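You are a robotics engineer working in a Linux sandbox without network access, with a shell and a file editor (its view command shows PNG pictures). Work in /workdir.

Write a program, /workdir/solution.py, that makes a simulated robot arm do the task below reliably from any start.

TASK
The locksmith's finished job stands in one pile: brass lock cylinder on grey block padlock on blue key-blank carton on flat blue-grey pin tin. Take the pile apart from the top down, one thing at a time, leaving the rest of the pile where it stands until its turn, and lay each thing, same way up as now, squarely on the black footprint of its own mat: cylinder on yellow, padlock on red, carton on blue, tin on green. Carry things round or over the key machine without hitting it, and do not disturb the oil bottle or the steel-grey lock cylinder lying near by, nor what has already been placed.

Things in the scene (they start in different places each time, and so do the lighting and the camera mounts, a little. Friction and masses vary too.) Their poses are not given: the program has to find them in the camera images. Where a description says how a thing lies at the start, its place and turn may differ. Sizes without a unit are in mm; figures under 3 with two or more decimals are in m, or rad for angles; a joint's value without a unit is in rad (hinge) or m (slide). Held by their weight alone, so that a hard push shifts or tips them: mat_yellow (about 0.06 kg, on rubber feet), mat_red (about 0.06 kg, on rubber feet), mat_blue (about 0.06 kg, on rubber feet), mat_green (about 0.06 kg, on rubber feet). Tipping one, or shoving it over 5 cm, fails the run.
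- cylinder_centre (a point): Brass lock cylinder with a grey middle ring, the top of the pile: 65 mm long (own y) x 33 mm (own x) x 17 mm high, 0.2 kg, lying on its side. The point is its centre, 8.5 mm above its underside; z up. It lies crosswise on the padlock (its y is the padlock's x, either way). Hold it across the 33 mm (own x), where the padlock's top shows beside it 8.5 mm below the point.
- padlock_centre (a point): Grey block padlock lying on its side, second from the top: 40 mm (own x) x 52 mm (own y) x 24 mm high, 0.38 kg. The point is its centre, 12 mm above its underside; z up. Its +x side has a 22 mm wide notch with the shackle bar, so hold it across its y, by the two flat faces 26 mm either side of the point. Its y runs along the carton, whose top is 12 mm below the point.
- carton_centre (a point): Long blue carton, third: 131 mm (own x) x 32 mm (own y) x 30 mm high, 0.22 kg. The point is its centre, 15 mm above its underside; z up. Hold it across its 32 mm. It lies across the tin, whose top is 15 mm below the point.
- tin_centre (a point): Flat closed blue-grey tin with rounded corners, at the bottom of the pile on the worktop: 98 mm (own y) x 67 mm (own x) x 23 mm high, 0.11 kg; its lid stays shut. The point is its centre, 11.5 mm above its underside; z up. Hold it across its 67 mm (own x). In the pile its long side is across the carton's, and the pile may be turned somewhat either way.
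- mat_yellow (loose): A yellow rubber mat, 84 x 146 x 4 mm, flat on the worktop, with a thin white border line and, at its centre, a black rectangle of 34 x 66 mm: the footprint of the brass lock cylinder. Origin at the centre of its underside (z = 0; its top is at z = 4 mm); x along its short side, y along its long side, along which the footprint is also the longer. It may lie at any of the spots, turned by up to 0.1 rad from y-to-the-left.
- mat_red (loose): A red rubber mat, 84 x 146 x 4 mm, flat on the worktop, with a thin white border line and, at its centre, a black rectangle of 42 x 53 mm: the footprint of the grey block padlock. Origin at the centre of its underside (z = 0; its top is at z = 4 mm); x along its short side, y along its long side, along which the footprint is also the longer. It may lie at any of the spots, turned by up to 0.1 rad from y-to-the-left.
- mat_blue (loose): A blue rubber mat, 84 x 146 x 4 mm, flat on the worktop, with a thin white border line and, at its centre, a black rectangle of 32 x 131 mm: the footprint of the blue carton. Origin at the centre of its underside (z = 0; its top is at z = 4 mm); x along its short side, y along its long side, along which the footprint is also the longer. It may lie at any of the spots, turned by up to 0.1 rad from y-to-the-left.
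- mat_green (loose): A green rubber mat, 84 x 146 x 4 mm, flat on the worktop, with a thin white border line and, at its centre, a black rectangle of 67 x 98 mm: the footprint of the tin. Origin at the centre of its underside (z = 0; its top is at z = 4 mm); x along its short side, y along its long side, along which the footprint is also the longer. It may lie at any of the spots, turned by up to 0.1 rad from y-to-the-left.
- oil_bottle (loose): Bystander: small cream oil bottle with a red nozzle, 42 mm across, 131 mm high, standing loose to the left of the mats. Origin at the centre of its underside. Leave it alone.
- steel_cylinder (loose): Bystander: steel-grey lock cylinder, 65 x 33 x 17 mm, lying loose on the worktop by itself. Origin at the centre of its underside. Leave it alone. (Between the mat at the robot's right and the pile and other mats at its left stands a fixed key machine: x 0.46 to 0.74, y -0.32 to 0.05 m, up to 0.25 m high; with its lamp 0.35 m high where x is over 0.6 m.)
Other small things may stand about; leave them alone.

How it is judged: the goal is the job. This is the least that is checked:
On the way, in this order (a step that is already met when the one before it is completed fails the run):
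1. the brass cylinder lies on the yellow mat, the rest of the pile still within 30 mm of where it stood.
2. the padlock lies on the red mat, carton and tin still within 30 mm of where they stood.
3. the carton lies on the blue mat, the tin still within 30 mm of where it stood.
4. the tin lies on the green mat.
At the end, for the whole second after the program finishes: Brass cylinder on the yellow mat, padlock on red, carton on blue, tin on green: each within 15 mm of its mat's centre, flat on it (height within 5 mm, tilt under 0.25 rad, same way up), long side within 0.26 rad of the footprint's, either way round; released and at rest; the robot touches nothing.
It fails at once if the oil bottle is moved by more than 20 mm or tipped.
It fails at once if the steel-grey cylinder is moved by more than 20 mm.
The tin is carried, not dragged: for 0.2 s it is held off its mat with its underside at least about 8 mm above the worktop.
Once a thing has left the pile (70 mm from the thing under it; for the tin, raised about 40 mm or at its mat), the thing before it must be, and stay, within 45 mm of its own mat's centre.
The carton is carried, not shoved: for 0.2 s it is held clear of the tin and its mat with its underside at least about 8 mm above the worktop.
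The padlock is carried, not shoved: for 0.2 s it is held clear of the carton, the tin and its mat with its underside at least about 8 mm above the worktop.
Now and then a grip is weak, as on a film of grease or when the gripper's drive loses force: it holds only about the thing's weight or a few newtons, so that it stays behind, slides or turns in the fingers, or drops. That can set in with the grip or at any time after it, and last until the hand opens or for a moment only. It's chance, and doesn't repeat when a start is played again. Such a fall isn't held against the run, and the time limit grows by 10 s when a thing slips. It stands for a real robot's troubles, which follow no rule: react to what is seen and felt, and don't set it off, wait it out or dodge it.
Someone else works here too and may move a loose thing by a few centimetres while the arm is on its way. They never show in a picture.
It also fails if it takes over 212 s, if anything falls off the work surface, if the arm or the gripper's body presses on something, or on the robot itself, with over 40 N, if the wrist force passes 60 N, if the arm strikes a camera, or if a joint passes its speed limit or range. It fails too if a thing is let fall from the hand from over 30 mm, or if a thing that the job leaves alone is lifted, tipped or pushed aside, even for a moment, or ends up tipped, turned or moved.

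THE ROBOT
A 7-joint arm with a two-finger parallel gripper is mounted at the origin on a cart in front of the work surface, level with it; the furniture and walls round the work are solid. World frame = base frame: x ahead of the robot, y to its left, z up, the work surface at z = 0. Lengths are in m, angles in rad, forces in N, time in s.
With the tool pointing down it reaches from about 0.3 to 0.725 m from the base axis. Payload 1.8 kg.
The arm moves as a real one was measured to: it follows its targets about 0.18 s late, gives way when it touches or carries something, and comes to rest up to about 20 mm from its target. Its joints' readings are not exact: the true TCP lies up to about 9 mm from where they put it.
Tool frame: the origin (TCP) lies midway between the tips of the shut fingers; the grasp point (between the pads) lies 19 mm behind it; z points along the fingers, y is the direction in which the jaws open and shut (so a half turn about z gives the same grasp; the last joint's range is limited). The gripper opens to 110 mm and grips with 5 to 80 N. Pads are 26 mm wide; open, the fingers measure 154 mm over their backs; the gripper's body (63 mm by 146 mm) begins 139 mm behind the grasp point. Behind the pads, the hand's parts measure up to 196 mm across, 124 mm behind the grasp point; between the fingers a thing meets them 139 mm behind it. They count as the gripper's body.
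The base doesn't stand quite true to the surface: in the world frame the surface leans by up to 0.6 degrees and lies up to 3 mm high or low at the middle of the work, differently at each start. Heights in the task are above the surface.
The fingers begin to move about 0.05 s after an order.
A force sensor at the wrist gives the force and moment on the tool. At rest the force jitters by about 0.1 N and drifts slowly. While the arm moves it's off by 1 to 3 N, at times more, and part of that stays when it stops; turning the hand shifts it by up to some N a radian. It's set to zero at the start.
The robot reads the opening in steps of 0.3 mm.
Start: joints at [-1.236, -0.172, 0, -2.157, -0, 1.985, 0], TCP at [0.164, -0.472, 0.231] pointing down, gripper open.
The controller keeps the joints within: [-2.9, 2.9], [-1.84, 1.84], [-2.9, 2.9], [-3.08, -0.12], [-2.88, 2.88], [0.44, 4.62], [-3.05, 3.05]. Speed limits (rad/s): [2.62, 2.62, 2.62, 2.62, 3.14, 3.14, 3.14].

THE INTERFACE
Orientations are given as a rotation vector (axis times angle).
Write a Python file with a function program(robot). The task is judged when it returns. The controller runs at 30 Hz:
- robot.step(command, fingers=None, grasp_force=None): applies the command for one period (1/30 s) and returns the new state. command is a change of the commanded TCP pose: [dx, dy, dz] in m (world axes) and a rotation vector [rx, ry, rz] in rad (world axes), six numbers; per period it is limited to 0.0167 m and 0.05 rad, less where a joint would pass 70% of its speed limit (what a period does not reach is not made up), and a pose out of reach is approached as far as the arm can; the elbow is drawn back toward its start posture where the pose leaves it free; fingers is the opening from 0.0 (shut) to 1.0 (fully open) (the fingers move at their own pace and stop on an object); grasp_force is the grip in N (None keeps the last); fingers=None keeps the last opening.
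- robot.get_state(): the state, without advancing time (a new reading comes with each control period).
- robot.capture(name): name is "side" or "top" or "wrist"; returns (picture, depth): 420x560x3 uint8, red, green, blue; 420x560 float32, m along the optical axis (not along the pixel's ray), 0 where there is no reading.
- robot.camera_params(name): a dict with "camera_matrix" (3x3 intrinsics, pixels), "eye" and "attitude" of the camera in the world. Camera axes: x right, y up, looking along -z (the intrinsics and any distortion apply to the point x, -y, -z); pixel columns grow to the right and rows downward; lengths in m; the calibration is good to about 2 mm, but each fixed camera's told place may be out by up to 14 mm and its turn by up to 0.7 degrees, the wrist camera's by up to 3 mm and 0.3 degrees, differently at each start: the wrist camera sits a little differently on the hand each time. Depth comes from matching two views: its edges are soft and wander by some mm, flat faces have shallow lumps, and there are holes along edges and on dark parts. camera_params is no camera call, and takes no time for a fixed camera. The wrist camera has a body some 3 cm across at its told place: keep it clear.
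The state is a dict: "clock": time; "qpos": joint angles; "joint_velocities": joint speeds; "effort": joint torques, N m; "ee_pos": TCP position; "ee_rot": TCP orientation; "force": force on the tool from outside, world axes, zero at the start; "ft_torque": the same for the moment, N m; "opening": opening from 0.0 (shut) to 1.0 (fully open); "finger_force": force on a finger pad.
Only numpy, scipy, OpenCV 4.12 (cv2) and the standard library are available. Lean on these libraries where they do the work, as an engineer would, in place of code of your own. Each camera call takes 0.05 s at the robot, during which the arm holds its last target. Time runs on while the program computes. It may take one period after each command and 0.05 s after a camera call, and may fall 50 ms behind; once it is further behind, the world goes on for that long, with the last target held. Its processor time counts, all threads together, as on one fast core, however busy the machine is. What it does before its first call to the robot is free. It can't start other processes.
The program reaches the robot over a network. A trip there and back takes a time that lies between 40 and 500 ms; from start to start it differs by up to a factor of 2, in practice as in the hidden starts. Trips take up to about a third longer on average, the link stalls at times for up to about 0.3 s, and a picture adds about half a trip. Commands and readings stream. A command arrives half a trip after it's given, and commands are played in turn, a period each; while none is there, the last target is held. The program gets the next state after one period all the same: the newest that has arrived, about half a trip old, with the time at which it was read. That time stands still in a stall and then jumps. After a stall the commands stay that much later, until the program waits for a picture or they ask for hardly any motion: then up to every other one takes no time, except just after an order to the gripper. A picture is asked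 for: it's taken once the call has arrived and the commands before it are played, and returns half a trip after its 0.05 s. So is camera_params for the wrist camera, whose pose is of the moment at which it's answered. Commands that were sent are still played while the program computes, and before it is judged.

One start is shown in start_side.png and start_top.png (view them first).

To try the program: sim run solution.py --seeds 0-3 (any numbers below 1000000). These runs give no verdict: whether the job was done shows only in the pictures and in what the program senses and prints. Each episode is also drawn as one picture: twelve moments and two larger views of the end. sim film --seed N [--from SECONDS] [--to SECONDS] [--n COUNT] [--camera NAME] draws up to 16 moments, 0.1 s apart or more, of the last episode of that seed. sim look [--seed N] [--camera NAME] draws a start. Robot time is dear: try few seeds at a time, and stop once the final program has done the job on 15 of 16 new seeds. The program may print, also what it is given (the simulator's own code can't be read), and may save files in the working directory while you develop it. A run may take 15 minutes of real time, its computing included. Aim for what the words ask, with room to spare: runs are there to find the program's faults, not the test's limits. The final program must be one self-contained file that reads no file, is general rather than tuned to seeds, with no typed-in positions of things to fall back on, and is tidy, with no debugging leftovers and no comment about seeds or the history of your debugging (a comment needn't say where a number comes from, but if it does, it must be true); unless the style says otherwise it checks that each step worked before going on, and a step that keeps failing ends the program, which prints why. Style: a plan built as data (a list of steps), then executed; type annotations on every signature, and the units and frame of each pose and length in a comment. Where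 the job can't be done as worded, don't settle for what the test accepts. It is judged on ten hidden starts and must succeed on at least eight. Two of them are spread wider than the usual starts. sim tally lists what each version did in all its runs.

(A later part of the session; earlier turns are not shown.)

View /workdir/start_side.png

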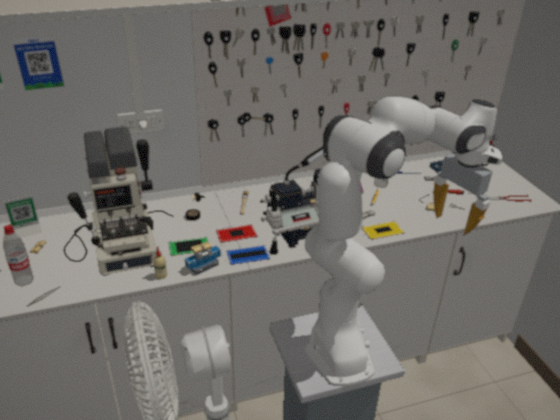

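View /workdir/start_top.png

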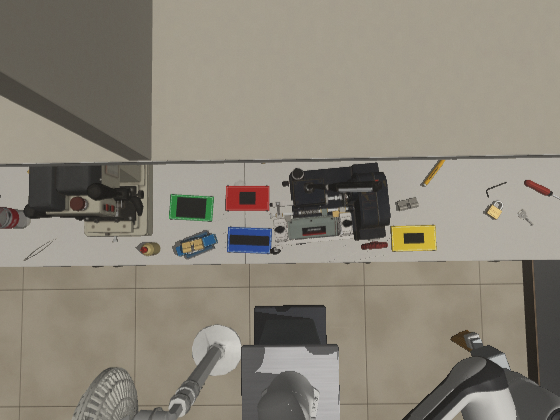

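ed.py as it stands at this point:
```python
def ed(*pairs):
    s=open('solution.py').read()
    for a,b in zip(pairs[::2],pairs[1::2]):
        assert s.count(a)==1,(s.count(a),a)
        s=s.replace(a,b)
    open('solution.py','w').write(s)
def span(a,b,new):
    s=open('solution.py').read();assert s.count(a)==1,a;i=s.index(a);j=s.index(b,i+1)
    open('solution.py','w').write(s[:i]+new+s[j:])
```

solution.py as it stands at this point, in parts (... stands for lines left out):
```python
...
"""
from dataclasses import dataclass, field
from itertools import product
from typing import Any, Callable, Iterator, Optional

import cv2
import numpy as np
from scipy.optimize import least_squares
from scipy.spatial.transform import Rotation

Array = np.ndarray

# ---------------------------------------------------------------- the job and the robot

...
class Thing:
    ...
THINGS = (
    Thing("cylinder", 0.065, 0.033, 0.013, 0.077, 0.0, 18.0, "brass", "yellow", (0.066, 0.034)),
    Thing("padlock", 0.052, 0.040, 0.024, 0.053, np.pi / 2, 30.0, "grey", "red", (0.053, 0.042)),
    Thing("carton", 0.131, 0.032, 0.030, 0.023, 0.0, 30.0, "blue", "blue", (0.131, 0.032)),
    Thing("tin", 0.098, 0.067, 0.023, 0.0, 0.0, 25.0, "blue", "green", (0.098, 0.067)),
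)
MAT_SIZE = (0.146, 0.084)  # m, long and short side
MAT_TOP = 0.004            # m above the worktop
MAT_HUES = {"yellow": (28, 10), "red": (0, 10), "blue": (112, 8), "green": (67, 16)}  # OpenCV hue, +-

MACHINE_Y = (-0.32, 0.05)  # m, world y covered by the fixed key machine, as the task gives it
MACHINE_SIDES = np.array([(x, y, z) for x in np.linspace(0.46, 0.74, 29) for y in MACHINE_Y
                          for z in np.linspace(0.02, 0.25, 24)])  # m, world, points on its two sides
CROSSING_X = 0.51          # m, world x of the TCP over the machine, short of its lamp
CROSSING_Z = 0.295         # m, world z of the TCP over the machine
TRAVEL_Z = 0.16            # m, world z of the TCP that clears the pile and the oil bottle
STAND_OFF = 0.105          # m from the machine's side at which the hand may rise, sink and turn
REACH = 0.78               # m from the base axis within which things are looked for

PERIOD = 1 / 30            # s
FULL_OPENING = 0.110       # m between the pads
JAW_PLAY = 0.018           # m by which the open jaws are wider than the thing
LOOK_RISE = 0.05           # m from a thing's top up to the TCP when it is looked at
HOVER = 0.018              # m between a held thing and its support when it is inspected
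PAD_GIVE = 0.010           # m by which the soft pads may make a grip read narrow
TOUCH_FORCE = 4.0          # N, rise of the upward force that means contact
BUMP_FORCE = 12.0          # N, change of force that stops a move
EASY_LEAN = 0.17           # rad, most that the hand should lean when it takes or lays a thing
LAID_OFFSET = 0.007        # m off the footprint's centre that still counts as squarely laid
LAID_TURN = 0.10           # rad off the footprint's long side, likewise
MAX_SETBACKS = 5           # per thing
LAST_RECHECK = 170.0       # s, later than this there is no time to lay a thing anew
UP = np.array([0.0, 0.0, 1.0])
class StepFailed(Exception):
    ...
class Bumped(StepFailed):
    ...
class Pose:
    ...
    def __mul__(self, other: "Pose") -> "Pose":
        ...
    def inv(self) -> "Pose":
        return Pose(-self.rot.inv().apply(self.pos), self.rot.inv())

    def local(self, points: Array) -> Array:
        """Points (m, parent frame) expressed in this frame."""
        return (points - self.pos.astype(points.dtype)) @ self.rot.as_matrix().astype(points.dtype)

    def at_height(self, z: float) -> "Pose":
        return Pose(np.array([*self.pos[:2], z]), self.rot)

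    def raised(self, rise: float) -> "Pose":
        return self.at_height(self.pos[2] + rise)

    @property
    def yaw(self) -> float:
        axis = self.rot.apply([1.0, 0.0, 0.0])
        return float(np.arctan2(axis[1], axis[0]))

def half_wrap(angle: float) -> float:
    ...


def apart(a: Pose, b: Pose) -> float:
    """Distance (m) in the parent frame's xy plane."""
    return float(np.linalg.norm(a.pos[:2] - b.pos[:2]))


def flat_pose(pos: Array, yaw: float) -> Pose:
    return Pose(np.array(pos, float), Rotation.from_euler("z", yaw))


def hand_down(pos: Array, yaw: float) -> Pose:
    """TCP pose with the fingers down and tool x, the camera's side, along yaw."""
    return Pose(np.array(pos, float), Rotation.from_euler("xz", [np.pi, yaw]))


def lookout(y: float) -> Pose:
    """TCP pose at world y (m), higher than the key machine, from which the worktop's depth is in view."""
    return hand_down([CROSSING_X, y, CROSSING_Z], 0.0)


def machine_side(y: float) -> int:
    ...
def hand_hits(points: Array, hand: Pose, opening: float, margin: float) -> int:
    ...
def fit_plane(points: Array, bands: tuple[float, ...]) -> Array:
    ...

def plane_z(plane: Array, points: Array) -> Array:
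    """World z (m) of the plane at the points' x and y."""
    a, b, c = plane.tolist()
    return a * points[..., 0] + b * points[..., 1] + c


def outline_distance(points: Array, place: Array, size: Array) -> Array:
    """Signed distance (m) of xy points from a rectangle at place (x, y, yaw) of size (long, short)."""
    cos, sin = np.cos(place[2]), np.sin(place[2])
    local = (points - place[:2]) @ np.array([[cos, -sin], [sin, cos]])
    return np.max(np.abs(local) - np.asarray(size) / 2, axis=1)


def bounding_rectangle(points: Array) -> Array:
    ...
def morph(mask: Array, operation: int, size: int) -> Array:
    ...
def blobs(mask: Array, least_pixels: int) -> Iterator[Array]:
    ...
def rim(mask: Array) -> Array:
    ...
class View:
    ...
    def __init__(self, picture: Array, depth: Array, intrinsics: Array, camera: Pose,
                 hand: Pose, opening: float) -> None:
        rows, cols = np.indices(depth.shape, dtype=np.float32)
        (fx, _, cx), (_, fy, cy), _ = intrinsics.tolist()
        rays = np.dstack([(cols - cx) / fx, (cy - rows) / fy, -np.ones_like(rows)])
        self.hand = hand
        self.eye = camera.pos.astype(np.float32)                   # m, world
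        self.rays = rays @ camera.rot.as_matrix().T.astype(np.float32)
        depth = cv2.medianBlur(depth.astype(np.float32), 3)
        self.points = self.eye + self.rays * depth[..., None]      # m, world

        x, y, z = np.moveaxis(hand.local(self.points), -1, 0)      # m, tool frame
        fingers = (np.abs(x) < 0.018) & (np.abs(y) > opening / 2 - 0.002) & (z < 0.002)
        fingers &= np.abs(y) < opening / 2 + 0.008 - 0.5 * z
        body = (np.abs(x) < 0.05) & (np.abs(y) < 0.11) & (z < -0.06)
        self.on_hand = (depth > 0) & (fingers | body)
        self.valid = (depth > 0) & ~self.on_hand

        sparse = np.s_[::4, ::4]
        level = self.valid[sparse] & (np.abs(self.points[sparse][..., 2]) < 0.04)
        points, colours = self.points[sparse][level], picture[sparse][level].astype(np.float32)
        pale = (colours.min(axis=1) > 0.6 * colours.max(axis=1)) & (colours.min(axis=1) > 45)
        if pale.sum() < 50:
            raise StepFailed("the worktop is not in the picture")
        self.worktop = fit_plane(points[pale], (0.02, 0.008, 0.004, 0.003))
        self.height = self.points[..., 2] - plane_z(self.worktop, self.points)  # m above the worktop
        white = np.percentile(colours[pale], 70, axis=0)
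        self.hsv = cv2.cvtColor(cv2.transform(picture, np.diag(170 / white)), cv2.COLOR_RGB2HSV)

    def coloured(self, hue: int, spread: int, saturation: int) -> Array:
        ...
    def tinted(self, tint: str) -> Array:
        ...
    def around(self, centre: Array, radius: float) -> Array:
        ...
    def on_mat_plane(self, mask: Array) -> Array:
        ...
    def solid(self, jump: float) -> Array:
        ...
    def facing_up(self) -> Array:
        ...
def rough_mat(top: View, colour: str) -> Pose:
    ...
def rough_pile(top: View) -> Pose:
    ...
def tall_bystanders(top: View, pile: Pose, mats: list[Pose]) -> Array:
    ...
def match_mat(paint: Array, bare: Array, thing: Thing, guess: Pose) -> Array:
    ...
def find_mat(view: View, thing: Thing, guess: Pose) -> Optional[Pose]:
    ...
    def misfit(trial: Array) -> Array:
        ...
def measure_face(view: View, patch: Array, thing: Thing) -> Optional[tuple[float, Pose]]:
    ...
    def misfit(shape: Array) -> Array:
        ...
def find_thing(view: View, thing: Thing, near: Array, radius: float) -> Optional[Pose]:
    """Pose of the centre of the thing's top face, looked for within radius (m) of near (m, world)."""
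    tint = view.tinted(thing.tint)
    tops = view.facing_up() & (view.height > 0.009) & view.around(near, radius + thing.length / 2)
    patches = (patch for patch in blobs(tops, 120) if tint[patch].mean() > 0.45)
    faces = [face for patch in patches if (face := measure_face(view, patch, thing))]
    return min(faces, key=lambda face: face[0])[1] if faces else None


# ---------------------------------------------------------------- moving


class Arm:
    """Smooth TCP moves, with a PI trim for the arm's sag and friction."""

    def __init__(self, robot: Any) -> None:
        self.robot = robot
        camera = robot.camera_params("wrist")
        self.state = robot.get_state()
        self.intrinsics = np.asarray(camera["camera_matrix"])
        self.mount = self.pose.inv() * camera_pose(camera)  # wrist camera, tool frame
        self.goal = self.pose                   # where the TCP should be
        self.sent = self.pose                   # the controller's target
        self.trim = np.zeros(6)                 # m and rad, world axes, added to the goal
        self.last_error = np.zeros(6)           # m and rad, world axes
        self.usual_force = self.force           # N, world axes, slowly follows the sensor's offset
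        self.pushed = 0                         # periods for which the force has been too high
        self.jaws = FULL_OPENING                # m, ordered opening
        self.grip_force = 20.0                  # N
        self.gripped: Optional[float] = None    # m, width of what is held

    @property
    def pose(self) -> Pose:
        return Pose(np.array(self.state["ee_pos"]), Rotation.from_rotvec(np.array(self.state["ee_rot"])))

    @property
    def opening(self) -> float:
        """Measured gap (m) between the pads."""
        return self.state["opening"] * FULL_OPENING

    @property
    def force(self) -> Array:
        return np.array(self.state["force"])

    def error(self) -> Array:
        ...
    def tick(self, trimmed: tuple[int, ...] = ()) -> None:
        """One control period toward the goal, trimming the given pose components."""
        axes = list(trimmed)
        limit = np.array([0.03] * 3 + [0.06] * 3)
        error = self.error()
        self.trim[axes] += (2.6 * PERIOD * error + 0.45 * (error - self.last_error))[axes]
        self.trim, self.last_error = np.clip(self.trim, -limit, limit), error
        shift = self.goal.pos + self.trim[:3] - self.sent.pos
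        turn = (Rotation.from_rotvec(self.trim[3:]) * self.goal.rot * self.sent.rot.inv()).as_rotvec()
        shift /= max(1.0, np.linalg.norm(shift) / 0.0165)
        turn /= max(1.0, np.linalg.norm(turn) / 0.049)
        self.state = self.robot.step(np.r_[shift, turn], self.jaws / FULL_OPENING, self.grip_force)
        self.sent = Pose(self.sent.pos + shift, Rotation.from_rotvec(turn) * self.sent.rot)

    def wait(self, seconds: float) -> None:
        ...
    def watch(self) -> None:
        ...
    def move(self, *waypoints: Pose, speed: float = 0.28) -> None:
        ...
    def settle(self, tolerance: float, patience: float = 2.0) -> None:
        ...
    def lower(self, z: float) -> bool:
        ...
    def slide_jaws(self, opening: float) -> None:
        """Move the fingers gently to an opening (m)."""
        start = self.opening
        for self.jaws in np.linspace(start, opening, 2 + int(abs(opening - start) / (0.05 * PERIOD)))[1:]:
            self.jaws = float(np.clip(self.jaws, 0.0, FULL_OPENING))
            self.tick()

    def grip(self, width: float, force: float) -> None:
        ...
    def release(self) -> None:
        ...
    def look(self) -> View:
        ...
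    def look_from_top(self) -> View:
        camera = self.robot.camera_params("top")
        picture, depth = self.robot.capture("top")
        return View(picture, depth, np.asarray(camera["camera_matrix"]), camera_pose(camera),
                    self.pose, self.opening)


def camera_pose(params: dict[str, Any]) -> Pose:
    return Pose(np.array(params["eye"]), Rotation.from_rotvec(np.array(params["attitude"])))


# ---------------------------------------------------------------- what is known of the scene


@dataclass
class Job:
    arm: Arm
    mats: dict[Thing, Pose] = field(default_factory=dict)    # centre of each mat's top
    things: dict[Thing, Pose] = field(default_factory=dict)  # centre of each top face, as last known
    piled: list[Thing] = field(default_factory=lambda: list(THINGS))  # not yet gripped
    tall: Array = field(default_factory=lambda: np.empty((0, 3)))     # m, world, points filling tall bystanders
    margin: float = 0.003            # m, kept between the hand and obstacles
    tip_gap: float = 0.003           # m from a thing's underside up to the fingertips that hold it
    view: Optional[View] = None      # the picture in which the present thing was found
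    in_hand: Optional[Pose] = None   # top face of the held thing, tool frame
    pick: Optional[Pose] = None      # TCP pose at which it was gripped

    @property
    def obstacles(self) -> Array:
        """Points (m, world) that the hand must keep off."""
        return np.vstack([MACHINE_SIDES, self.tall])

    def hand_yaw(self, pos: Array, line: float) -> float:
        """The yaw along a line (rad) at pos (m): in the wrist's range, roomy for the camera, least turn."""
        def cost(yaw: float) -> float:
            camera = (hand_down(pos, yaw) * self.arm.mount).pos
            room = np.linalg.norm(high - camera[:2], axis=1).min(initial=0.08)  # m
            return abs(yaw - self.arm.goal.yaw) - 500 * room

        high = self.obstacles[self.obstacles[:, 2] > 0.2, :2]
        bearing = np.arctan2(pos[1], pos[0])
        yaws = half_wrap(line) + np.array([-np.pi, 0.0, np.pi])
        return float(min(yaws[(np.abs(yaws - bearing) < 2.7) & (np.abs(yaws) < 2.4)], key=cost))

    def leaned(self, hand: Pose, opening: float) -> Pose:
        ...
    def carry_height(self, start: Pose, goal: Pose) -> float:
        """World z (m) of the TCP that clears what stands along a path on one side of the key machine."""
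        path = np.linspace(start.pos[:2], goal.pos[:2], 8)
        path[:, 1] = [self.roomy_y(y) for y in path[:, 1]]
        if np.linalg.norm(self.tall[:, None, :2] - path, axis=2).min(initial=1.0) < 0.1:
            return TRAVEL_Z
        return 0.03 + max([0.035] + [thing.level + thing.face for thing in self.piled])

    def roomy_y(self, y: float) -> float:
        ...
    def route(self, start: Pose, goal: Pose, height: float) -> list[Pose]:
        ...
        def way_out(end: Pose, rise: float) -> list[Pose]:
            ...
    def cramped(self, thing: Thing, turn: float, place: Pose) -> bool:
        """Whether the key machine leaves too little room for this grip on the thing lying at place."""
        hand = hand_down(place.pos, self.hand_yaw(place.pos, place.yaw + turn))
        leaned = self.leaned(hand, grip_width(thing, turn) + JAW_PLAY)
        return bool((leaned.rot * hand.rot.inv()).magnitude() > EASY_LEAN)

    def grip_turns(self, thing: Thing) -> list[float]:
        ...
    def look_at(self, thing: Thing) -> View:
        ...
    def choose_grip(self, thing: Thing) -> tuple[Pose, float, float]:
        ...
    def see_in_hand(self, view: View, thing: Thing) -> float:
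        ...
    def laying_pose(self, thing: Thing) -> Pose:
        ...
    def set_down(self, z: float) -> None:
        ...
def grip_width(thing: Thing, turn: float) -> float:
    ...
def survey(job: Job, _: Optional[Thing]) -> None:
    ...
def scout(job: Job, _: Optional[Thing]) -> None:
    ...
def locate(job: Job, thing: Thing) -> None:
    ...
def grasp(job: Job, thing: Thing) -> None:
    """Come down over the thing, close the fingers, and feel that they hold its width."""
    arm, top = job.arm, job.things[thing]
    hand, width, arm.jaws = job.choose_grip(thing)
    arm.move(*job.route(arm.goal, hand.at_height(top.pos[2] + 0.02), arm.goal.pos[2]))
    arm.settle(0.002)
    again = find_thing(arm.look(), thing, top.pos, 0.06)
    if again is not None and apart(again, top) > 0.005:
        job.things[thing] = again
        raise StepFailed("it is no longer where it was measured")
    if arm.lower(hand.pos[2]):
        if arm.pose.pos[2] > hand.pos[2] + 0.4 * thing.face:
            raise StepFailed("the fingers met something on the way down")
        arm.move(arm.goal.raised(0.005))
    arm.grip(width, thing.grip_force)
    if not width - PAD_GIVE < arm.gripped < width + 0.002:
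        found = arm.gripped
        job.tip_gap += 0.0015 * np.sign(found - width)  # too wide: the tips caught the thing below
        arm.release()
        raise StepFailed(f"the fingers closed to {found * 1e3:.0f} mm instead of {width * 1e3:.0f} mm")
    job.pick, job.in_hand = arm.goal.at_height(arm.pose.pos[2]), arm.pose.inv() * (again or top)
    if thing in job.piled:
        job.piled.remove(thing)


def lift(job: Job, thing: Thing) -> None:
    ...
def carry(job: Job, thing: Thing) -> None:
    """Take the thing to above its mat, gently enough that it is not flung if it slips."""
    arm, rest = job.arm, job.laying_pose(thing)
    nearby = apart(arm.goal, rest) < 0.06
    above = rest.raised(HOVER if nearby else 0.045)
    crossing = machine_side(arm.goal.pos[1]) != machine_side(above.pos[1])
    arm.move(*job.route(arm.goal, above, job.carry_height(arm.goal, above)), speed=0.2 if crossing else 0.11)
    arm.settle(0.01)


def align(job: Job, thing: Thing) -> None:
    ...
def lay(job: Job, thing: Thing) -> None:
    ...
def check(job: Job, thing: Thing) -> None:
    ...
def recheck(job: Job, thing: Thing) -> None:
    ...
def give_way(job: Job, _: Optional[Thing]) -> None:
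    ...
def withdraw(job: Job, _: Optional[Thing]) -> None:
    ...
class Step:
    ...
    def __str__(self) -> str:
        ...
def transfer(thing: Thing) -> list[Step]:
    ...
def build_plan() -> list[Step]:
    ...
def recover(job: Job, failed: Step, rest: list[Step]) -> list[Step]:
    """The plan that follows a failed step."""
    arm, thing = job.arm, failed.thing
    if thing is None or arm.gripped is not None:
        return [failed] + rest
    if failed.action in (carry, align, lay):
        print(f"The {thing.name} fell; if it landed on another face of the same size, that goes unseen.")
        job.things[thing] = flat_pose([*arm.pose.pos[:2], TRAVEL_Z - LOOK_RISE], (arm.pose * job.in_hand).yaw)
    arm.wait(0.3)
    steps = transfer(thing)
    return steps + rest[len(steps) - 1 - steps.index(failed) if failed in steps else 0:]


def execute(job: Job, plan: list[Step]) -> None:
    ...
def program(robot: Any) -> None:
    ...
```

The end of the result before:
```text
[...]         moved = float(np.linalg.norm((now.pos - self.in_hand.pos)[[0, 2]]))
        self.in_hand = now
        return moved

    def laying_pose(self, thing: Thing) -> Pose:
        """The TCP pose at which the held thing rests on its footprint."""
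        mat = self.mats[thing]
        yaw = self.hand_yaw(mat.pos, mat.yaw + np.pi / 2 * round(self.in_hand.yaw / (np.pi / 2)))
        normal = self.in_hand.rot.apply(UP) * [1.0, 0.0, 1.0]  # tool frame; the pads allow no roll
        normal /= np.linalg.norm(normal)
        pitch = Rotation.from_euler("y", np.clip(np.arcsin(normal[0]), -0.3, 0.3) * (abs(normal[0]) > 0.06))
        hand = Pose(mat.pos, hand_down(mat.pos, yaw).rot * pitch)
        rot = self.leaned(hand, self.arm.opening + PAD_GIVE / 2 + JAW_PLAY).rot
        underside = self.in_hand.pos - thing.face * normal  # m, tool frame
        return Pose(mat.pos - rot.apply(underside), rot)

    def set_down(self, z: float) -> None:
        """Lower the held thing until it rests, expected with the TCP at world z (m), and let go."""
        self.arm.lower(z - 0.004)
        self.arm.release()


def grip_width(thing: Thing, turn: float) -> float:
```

```bash
cd /workdir; python3 - <<'E'
from ed import *
ed('''        return 0.03 + max([0.035] + [thing.level + thing.face for thing in self.piled])
''','''        return max(0.065, self.over_pile)
''',
'''    def hand_yaw(''','''    @property
    def over_pile(self) -> float:
        """World z (m) of the TCP at which a held thing clears what is left of the pile."""
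        return 0.03 + max((thing.level + thing.face for thing in self.piled), default=0.0)

    def hand_yaw(''',
'''    above = rest.raised(HOVER if nearby else 0.045)
''','''    above = rest.raised(HOVER) if nearby else rest.at_height(max(rest.pos[2] + 0.045, job.over_pile))
''',
'''    arm.move(*job.route(arm.goal, hand.at_height(top.pos[2] + 0.02), arm.goal.pos[2]))
''','''    height = arm.goal.pos[2]  # m, world
    arm.move(*job.route(arm.goal, hand.at_height(height), height), hand.at_height(top.pos[2] + 0.02))
''',
'''    job.pick, job.in_hand =''','''    if arm.state["finger_force"] < thing.grip_force / 2:
        arm.release()
        raise StepFailed("the fingers grip with too little force")
    job.pick, job.in_hand =''',
'and feel that they hold its width.','and feel that they hold its width firmly.',
'''        for self.jaws in np.linspace(start, opening, 2 + int(abs(opening - start) / (0.05 * PERIOD)))[1:]:
            self.jaws = float(np.clip(self.jaws, 0.0, FULL_OPENING))''','''        for gap in np.linspace(start, opening, 2 + int(abs(opening - start) / (0.05 * PERIOD)))[1:]:
            self.jaws = float(np.clip(gap, 0.0, FULL_OPENING))''',
'''    def at_height(self, z: float) -> "Pose":
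''','''    def at_height(self, z: float) -> "Pose":
        """The same pose at z (m, parent frame)."""
''',
'''    def raised(self, rise: float) -> "Pose":
''','''    def raised(self, rise: float) -> "Pose":
        """The same pose, higher by rise (m, parent frame)."""
''',
'''def flat_pose(pos: Array, yaw: float) -> Pose:
''','''def flat_pose(pos: ArrayLike, yaw: float) -> Pose:
    """Pose of something lying level at pos (m, world), its long side along yaw (rad)."""
''',
'''def hand_down(pos: Array, yaw: float) -> Pose:
    """TCP pose with the fingers down and tool x, the camera's side, along yaw."""''','''def hand_down(pos: ArrayLike, yaw: float) -> Pose:
    """TCP pose at pos (m, world) with the fingers down and tool x, the camera's side, along yaw (rad)."""''',
'place: Array, size: Array)','place: Array, size: ArrayLike)',
'from scipy.optimize','from numpy.typing import ArrayLike\nfrom scipy.optimize',
'''        rows, cols = np.indices''','''        """Depth and the fingers' opening are in m; the camera's and the TCP's pose are in the world frame."""
        rows, cols = np.indices''',
'''    def pose(self) -> Pose:
''','''    def pose(self) -> Pose:
        """Measured TCP pose (m, world)."""
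''',
'''    def force(self) -> Array:
''','''    def force(self) -> Array:
        """Measured force on the tool (N, world axes)."""
''',
'''def camera_pose(params: dict[str, Any]) -> Pose:
''','''def camera_pose(params: dict[str, Any]) -> Pose:
    """A camera's told pose (m, world)."""
''',
"# where the TCP should be","# m, world, where the TCP should be","# the controller's target","# m, world, the controller's target",
"# centre of each mat's top","# m, world, centre of each mat's top","# centre of each top face, as","# m, world, centre of each top face, as",
"# top face of the held thing, tool frame","# m, tool frame, top face of the held thing","# TCP pose at which it was gripped","# m, world, TCP pose at which it was gripped",
"# wrist camera, tool frame","# m, tool frame, the wrist camera",
"Whether the key machine leaves too little","Whether the obstacles leave too little",
"m from the machine's side at which","m from a tall obstacle at which",
"from which the worktop's depth is in view","from which the work is seen from above",
'''        axes = list(trimmed)
        limit = np.array([0.03] * 3 + [0.06] * 3)
''','''        axes = list(trimmed)
        limit = np.array([0.03] * 3 + [0.06] * 3)  # m and rad
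''',
'''    steps = transfer(thing)
    return steps + rest[len(steps) - 1 - steps.index(failed) if failed in steps else 0:]''','''    steps = transfer(thing)
    left_over = len(steps) - 1 - steps.index(failed) if failed in steps else 0  # of the broken-off transfer
    return steps + rest[left_over:]''')
E
sim run solution.py --seeds 1000-1007
```

```text
seed 1000: ran (115.23 s, 0.06 s of it while the program computed)
  peaks (forces smoothed over 0.04 s; joint_speed as a share of its limit): {'wrist_N': 5.67, 'joint_speed': 0.49}; upsets: ['mat_yellow was moved 30 mm at 8.1 s']
  printed:
     29.7 s: the cylinder lies 2.0 mm and 0.017 rad off its footprint, +0.6 mm in height
     50.8 s: the padlock lies 0.6 mm and 0.004 rad off its footprint, +0.7 mm in height
     76.3 s: the carton lies 1.1 mm and 0.006 rad off its footprint, +1.3 mm in height
     98.2 s: the tin lies 2.2 mm and 0.012 rad off its footprint, +1.4 mm in height
    104.3 s: the carton lies 1.2 mm and 0.012 rad off its footprint, +1.3 mm in height
    109.9 s: the padlock lies 0.8 mm and 0.014 rad off its footprint, +0.7 mm in height
    113.1 s: the cylinder lies 2.1 mm and 0.010 rad off its footprint, +0.6 mm in height
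    All four things lie on their mats.
seed 1001: ran (109.38 s, 0.17 s of it while the program computed)
  peaks (forces smoothed over 0.04 s; joint_speed as a share of its limit): {'wrist_N': 5.48, 'joint_speed': 0.5}; upsets: ['mat_yellow was moved 31 mm at 10.7 s']
  printed:
     28.3 s: the cylinder lies 0.5 mm and 0.010 rad off its footprint, +0.8 mm in height
     47.4 s: the padlock lies 0.6 mm and 0.025 rad off its footprint, +0.7 mm in height
     69.3 s: the carton lies 1.0 mm and 0.009 rad off its footprint, +1.4 mm in height
     94.6 s: the tin lies 1.3 mm and 0.011 rad off its footprint, +1.4 mm in height
    100.8 s: the carton lies 1.4 mm and 0.005 rad off its footprint, +1.3 mm in height
    104.1 s: the padlock lies 0.7 mm and 0.009 rad off its footprint, +0.7 mm in height
    107.2 s: the cylinder lies 0.5 mm and 0.009 rad off its footprint, +0.8 mm in height
    All four things lie on their mats.
seed 1002: ran (141.66 s, 0.33 s of it while the program computed)
  peaks (forces smoothed over 0.04 s; joint_speed as a share of its limit): {'wrist_N': 5.53, 'joint_speed': 0.51}
  printed:
     31.6 s: the cylinder lies 2.6 mm and 0.000 rad off its footprint, +0.8 mm in height
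     52.5 s: the padlock lies 0.2 mm and 0.014 rad off its footprint, +0.7 mm in height
     80.7 s: the carton lies 0.9 mm and 0.014 rad off its footprint, +1.3 mm in height
     95.8 s: lift tin failed: it slipped out of the fingers
    122.5 s: the tin lies 0.4 mm and 0.002 rad off its footprint, +1.4 mm in height
    129.6 s: the carton lies 1.2 mm and 0.012 rad off its footprint, +1.3 mm in height
    135.6 s: the padlock lies 0.6 mm and 0.004 rad off its footprint, +0.8 mm in height
    139.4 s: the cylinder lies 3.0 mm and 0.002 rad off its footprint, +0.8 mm in height
    All four things lie on their mats.
seed 1003: ran (129.0 s, 0.34 s of it while the program computed)
  peaks (forces smoothed over 0.04 s; joint_speed as a share of its limit): {'wrist_N': 4.82, 'joint_speed': 0.5}; upsets: ['mat_yellow was moved 34 mm at 8.1 s']
  printed:
     30.1 s: the cylinder lies 0.2 mm and 0.003 rad off its footprint, +0.7 mm in height
     40.9 s: grasp padlock failed: the fingers grip with too little force
     61.2 s: the padlock lies 0.3 mm and 0.004 rad off its footprint, +0.7 mm in height
     85.8 s: the carton lies 1.7 mm and 0.011 rad off its footprint, +1.3 mm in height
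    114.6 s: the tin lies 0.8 mm and 0.013 rad off its footprint, +1.4 mm in height
    120.7 s: the carton lies 0.7 mm and 0.007 rad off its footprint, +1.3 mm in height
    123.6 s: the padlock lies 0.1 mm and 0.008 rad off its footprint, +0.7 mm in height
    126.8 s: the cylinder lies 0.6 mm and 0.000 rad off its footprint, +0.9 mm in height
    All four things lie on their mats.
seed 1004: ran (147.89 s, 0.25 s of it while the program computed)
  peaks (forces smoothed over 0.04 s; joint_speed as a share of its limit): {'wrist_N': 5.72, 'joint_speed': 0.53}; upsets: ['mat_yellow was moved 32 mm at 8.3 s']
  printed:
     18.0 s: lift cylinder failed: it slipped out of the fingers
     44.1 s: the cylinder lies 1.5 mm and 0.010 rad off its footprint, +0.9 mm in height
     69.7 s: the padlock lies 1.4 mm and 0.014 rad off its footprint, +0.7 mm in height
     99.9 s: the carton lies 0.1 mm and 0.007 rad off its footprint, +1.4 mm in height
    128.1 s: the tin lies 0.8 mm and 0.016 rad off its footprint, +1.4 mm in height
    133.4 s: the carton lies 0.1 mm and 0.005 rad off its footprint, +1.4 mm in height
    139.5 s: the padlock lies 1.3 mm and 0.011 rad off its footprint, +0.7 mm in height
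    145.7 s: the cylinder lies 0.5 mm and 0.035 rad off its footprint, +0.8 mm in height
    All four things lie on their mats.
seed 1005: ran (123.27 s, 0.17 s of it while the program computed)
  peaks (forces smoothed over 0.04 s; joint_speed as a share of its limit): {'wrist_N': 6.05, 'joint_speed': 0.53}
  printed:
     33.4 s: the cylinder lies 1.6 mm and 0.001 rad off its footprint, +0.7 mm in height
     59.5 s: the padlock lies 1.1 mm and 0.031 rad off its footprint, +0.7 mm in height
     84.7 s: the carton lies 0.9 mm and 0.002 rad off its footprint, +1.3 mm in height
    106.1 s: the tin lies 0.4 mm and 0.004 rad off its footprint, +1.4 mm in height
    110.9 s: the carton lies 0.7 mm and 0.001 rad off its footprint, +1.3 mm in height
    115.0 s: the padlock lies 0.7 mm and 0.027 rad off its footprint, +0.8 mm in height
    121.1 s: the cylinder lies 0.7 mm and 0.019 rad off its footprint, +0.7 mm in height
    All four things lie on their mats.
seed 1006: ran (123.77 s, 0.11 s of it while the program computed)
  peaks (forces smoothed over 0.04 s; joint_speed as a share of its limit): {'wrist_N': 7.38, 'joint_speed': 0.51}; upsets: ['mat_yellow was moved 27 mm at 8.4 s']
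  printed:
     28.6 s: the cylinder lies 1.6 mm and 0.009 rad off its footprint, +0.7 mm in height
     50.5 s: the padlock lies 3.1 mm and 0.004 rad off its footprint, +0.9 mm in height
     76.8 s: the carton lies 1.8 mm and 0.002 rad off its footprint, +1.6 mm in height
    105.8 s: the tin lies 0.7 mm and 0.005 rad off its footprint, +1.6 mm in height
    111.9 s: the carton lies 1.9 mm and 0.001 rad off its footprint, +1.5 mm in height
    118.0 s: the padlock lies 2.6 mm and 0.006 rad off its footprint, +0.8 mm in height
    121.6 s: the cylinder lies 1.4 mm and 0.010 rad off its footprint, +0.8 mm in height
    All four things lie on their mats.
seed 1007: ran (120.61 s, 0.23 s of it while the program computed)
  peaks (forces smoothed over 0.04 s; joint_speed as a share of its limit): {'wrist_N': 5.37, 'joint_speed': 0.52}; upsets: ['mat_yellow was moved 19 mm at 8.2 s']
  printed:
     34.3 s: the cylinder lies 2.2 mm and 0.013 rad off its footprint, +0.6 mm in height
     56.4 s: the padlock lies 0.8 mm and 0.007 rad off its footprint, +0.6 mm in height
     78.4 s: the carton lies 1.4 mm and 0.004 rad off its footprint, +1.2 mm in height
    104.9 s: the tin lies 1.0 mm and 0.003 rad off its footprint, +1.4 mm in height
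    112.3 s: the carton lies 2.2 mm and 0.018 rad off its footprint, +1.3 mm in height
    115.7 s: the padlock lies 1.3 mm and 0.003 rad off its footprint, +0.7 mm in height
    118.4 s: the cylinder lies 1.7 mm and 0.018 rad off its footprint, +0.7 mm in height
    All four things lie on their mats.
seed 1000 drawn, picture: /workdir/pics/film_26_1000.png
seed 1001 drawn, picture: /workdir/pics/film_26_1001.png
seed 1002 drawn, picture: /workdir/pics/film_26_1002.png
seed 1003 drawn, picture: /workdir/pics/film_26_1003.png
seed 1004 drawn, picture: /workdir/pics/film_26_1004.png
seed 1005 drawn, picture: /workdir/pics/film_26_1005.png
seed 1006 drawn, picture: /workdir/pics/film_26_1006.png
seed 1007 drawn, picture: /workdir/pics/film_26_1007.png
8 run
```

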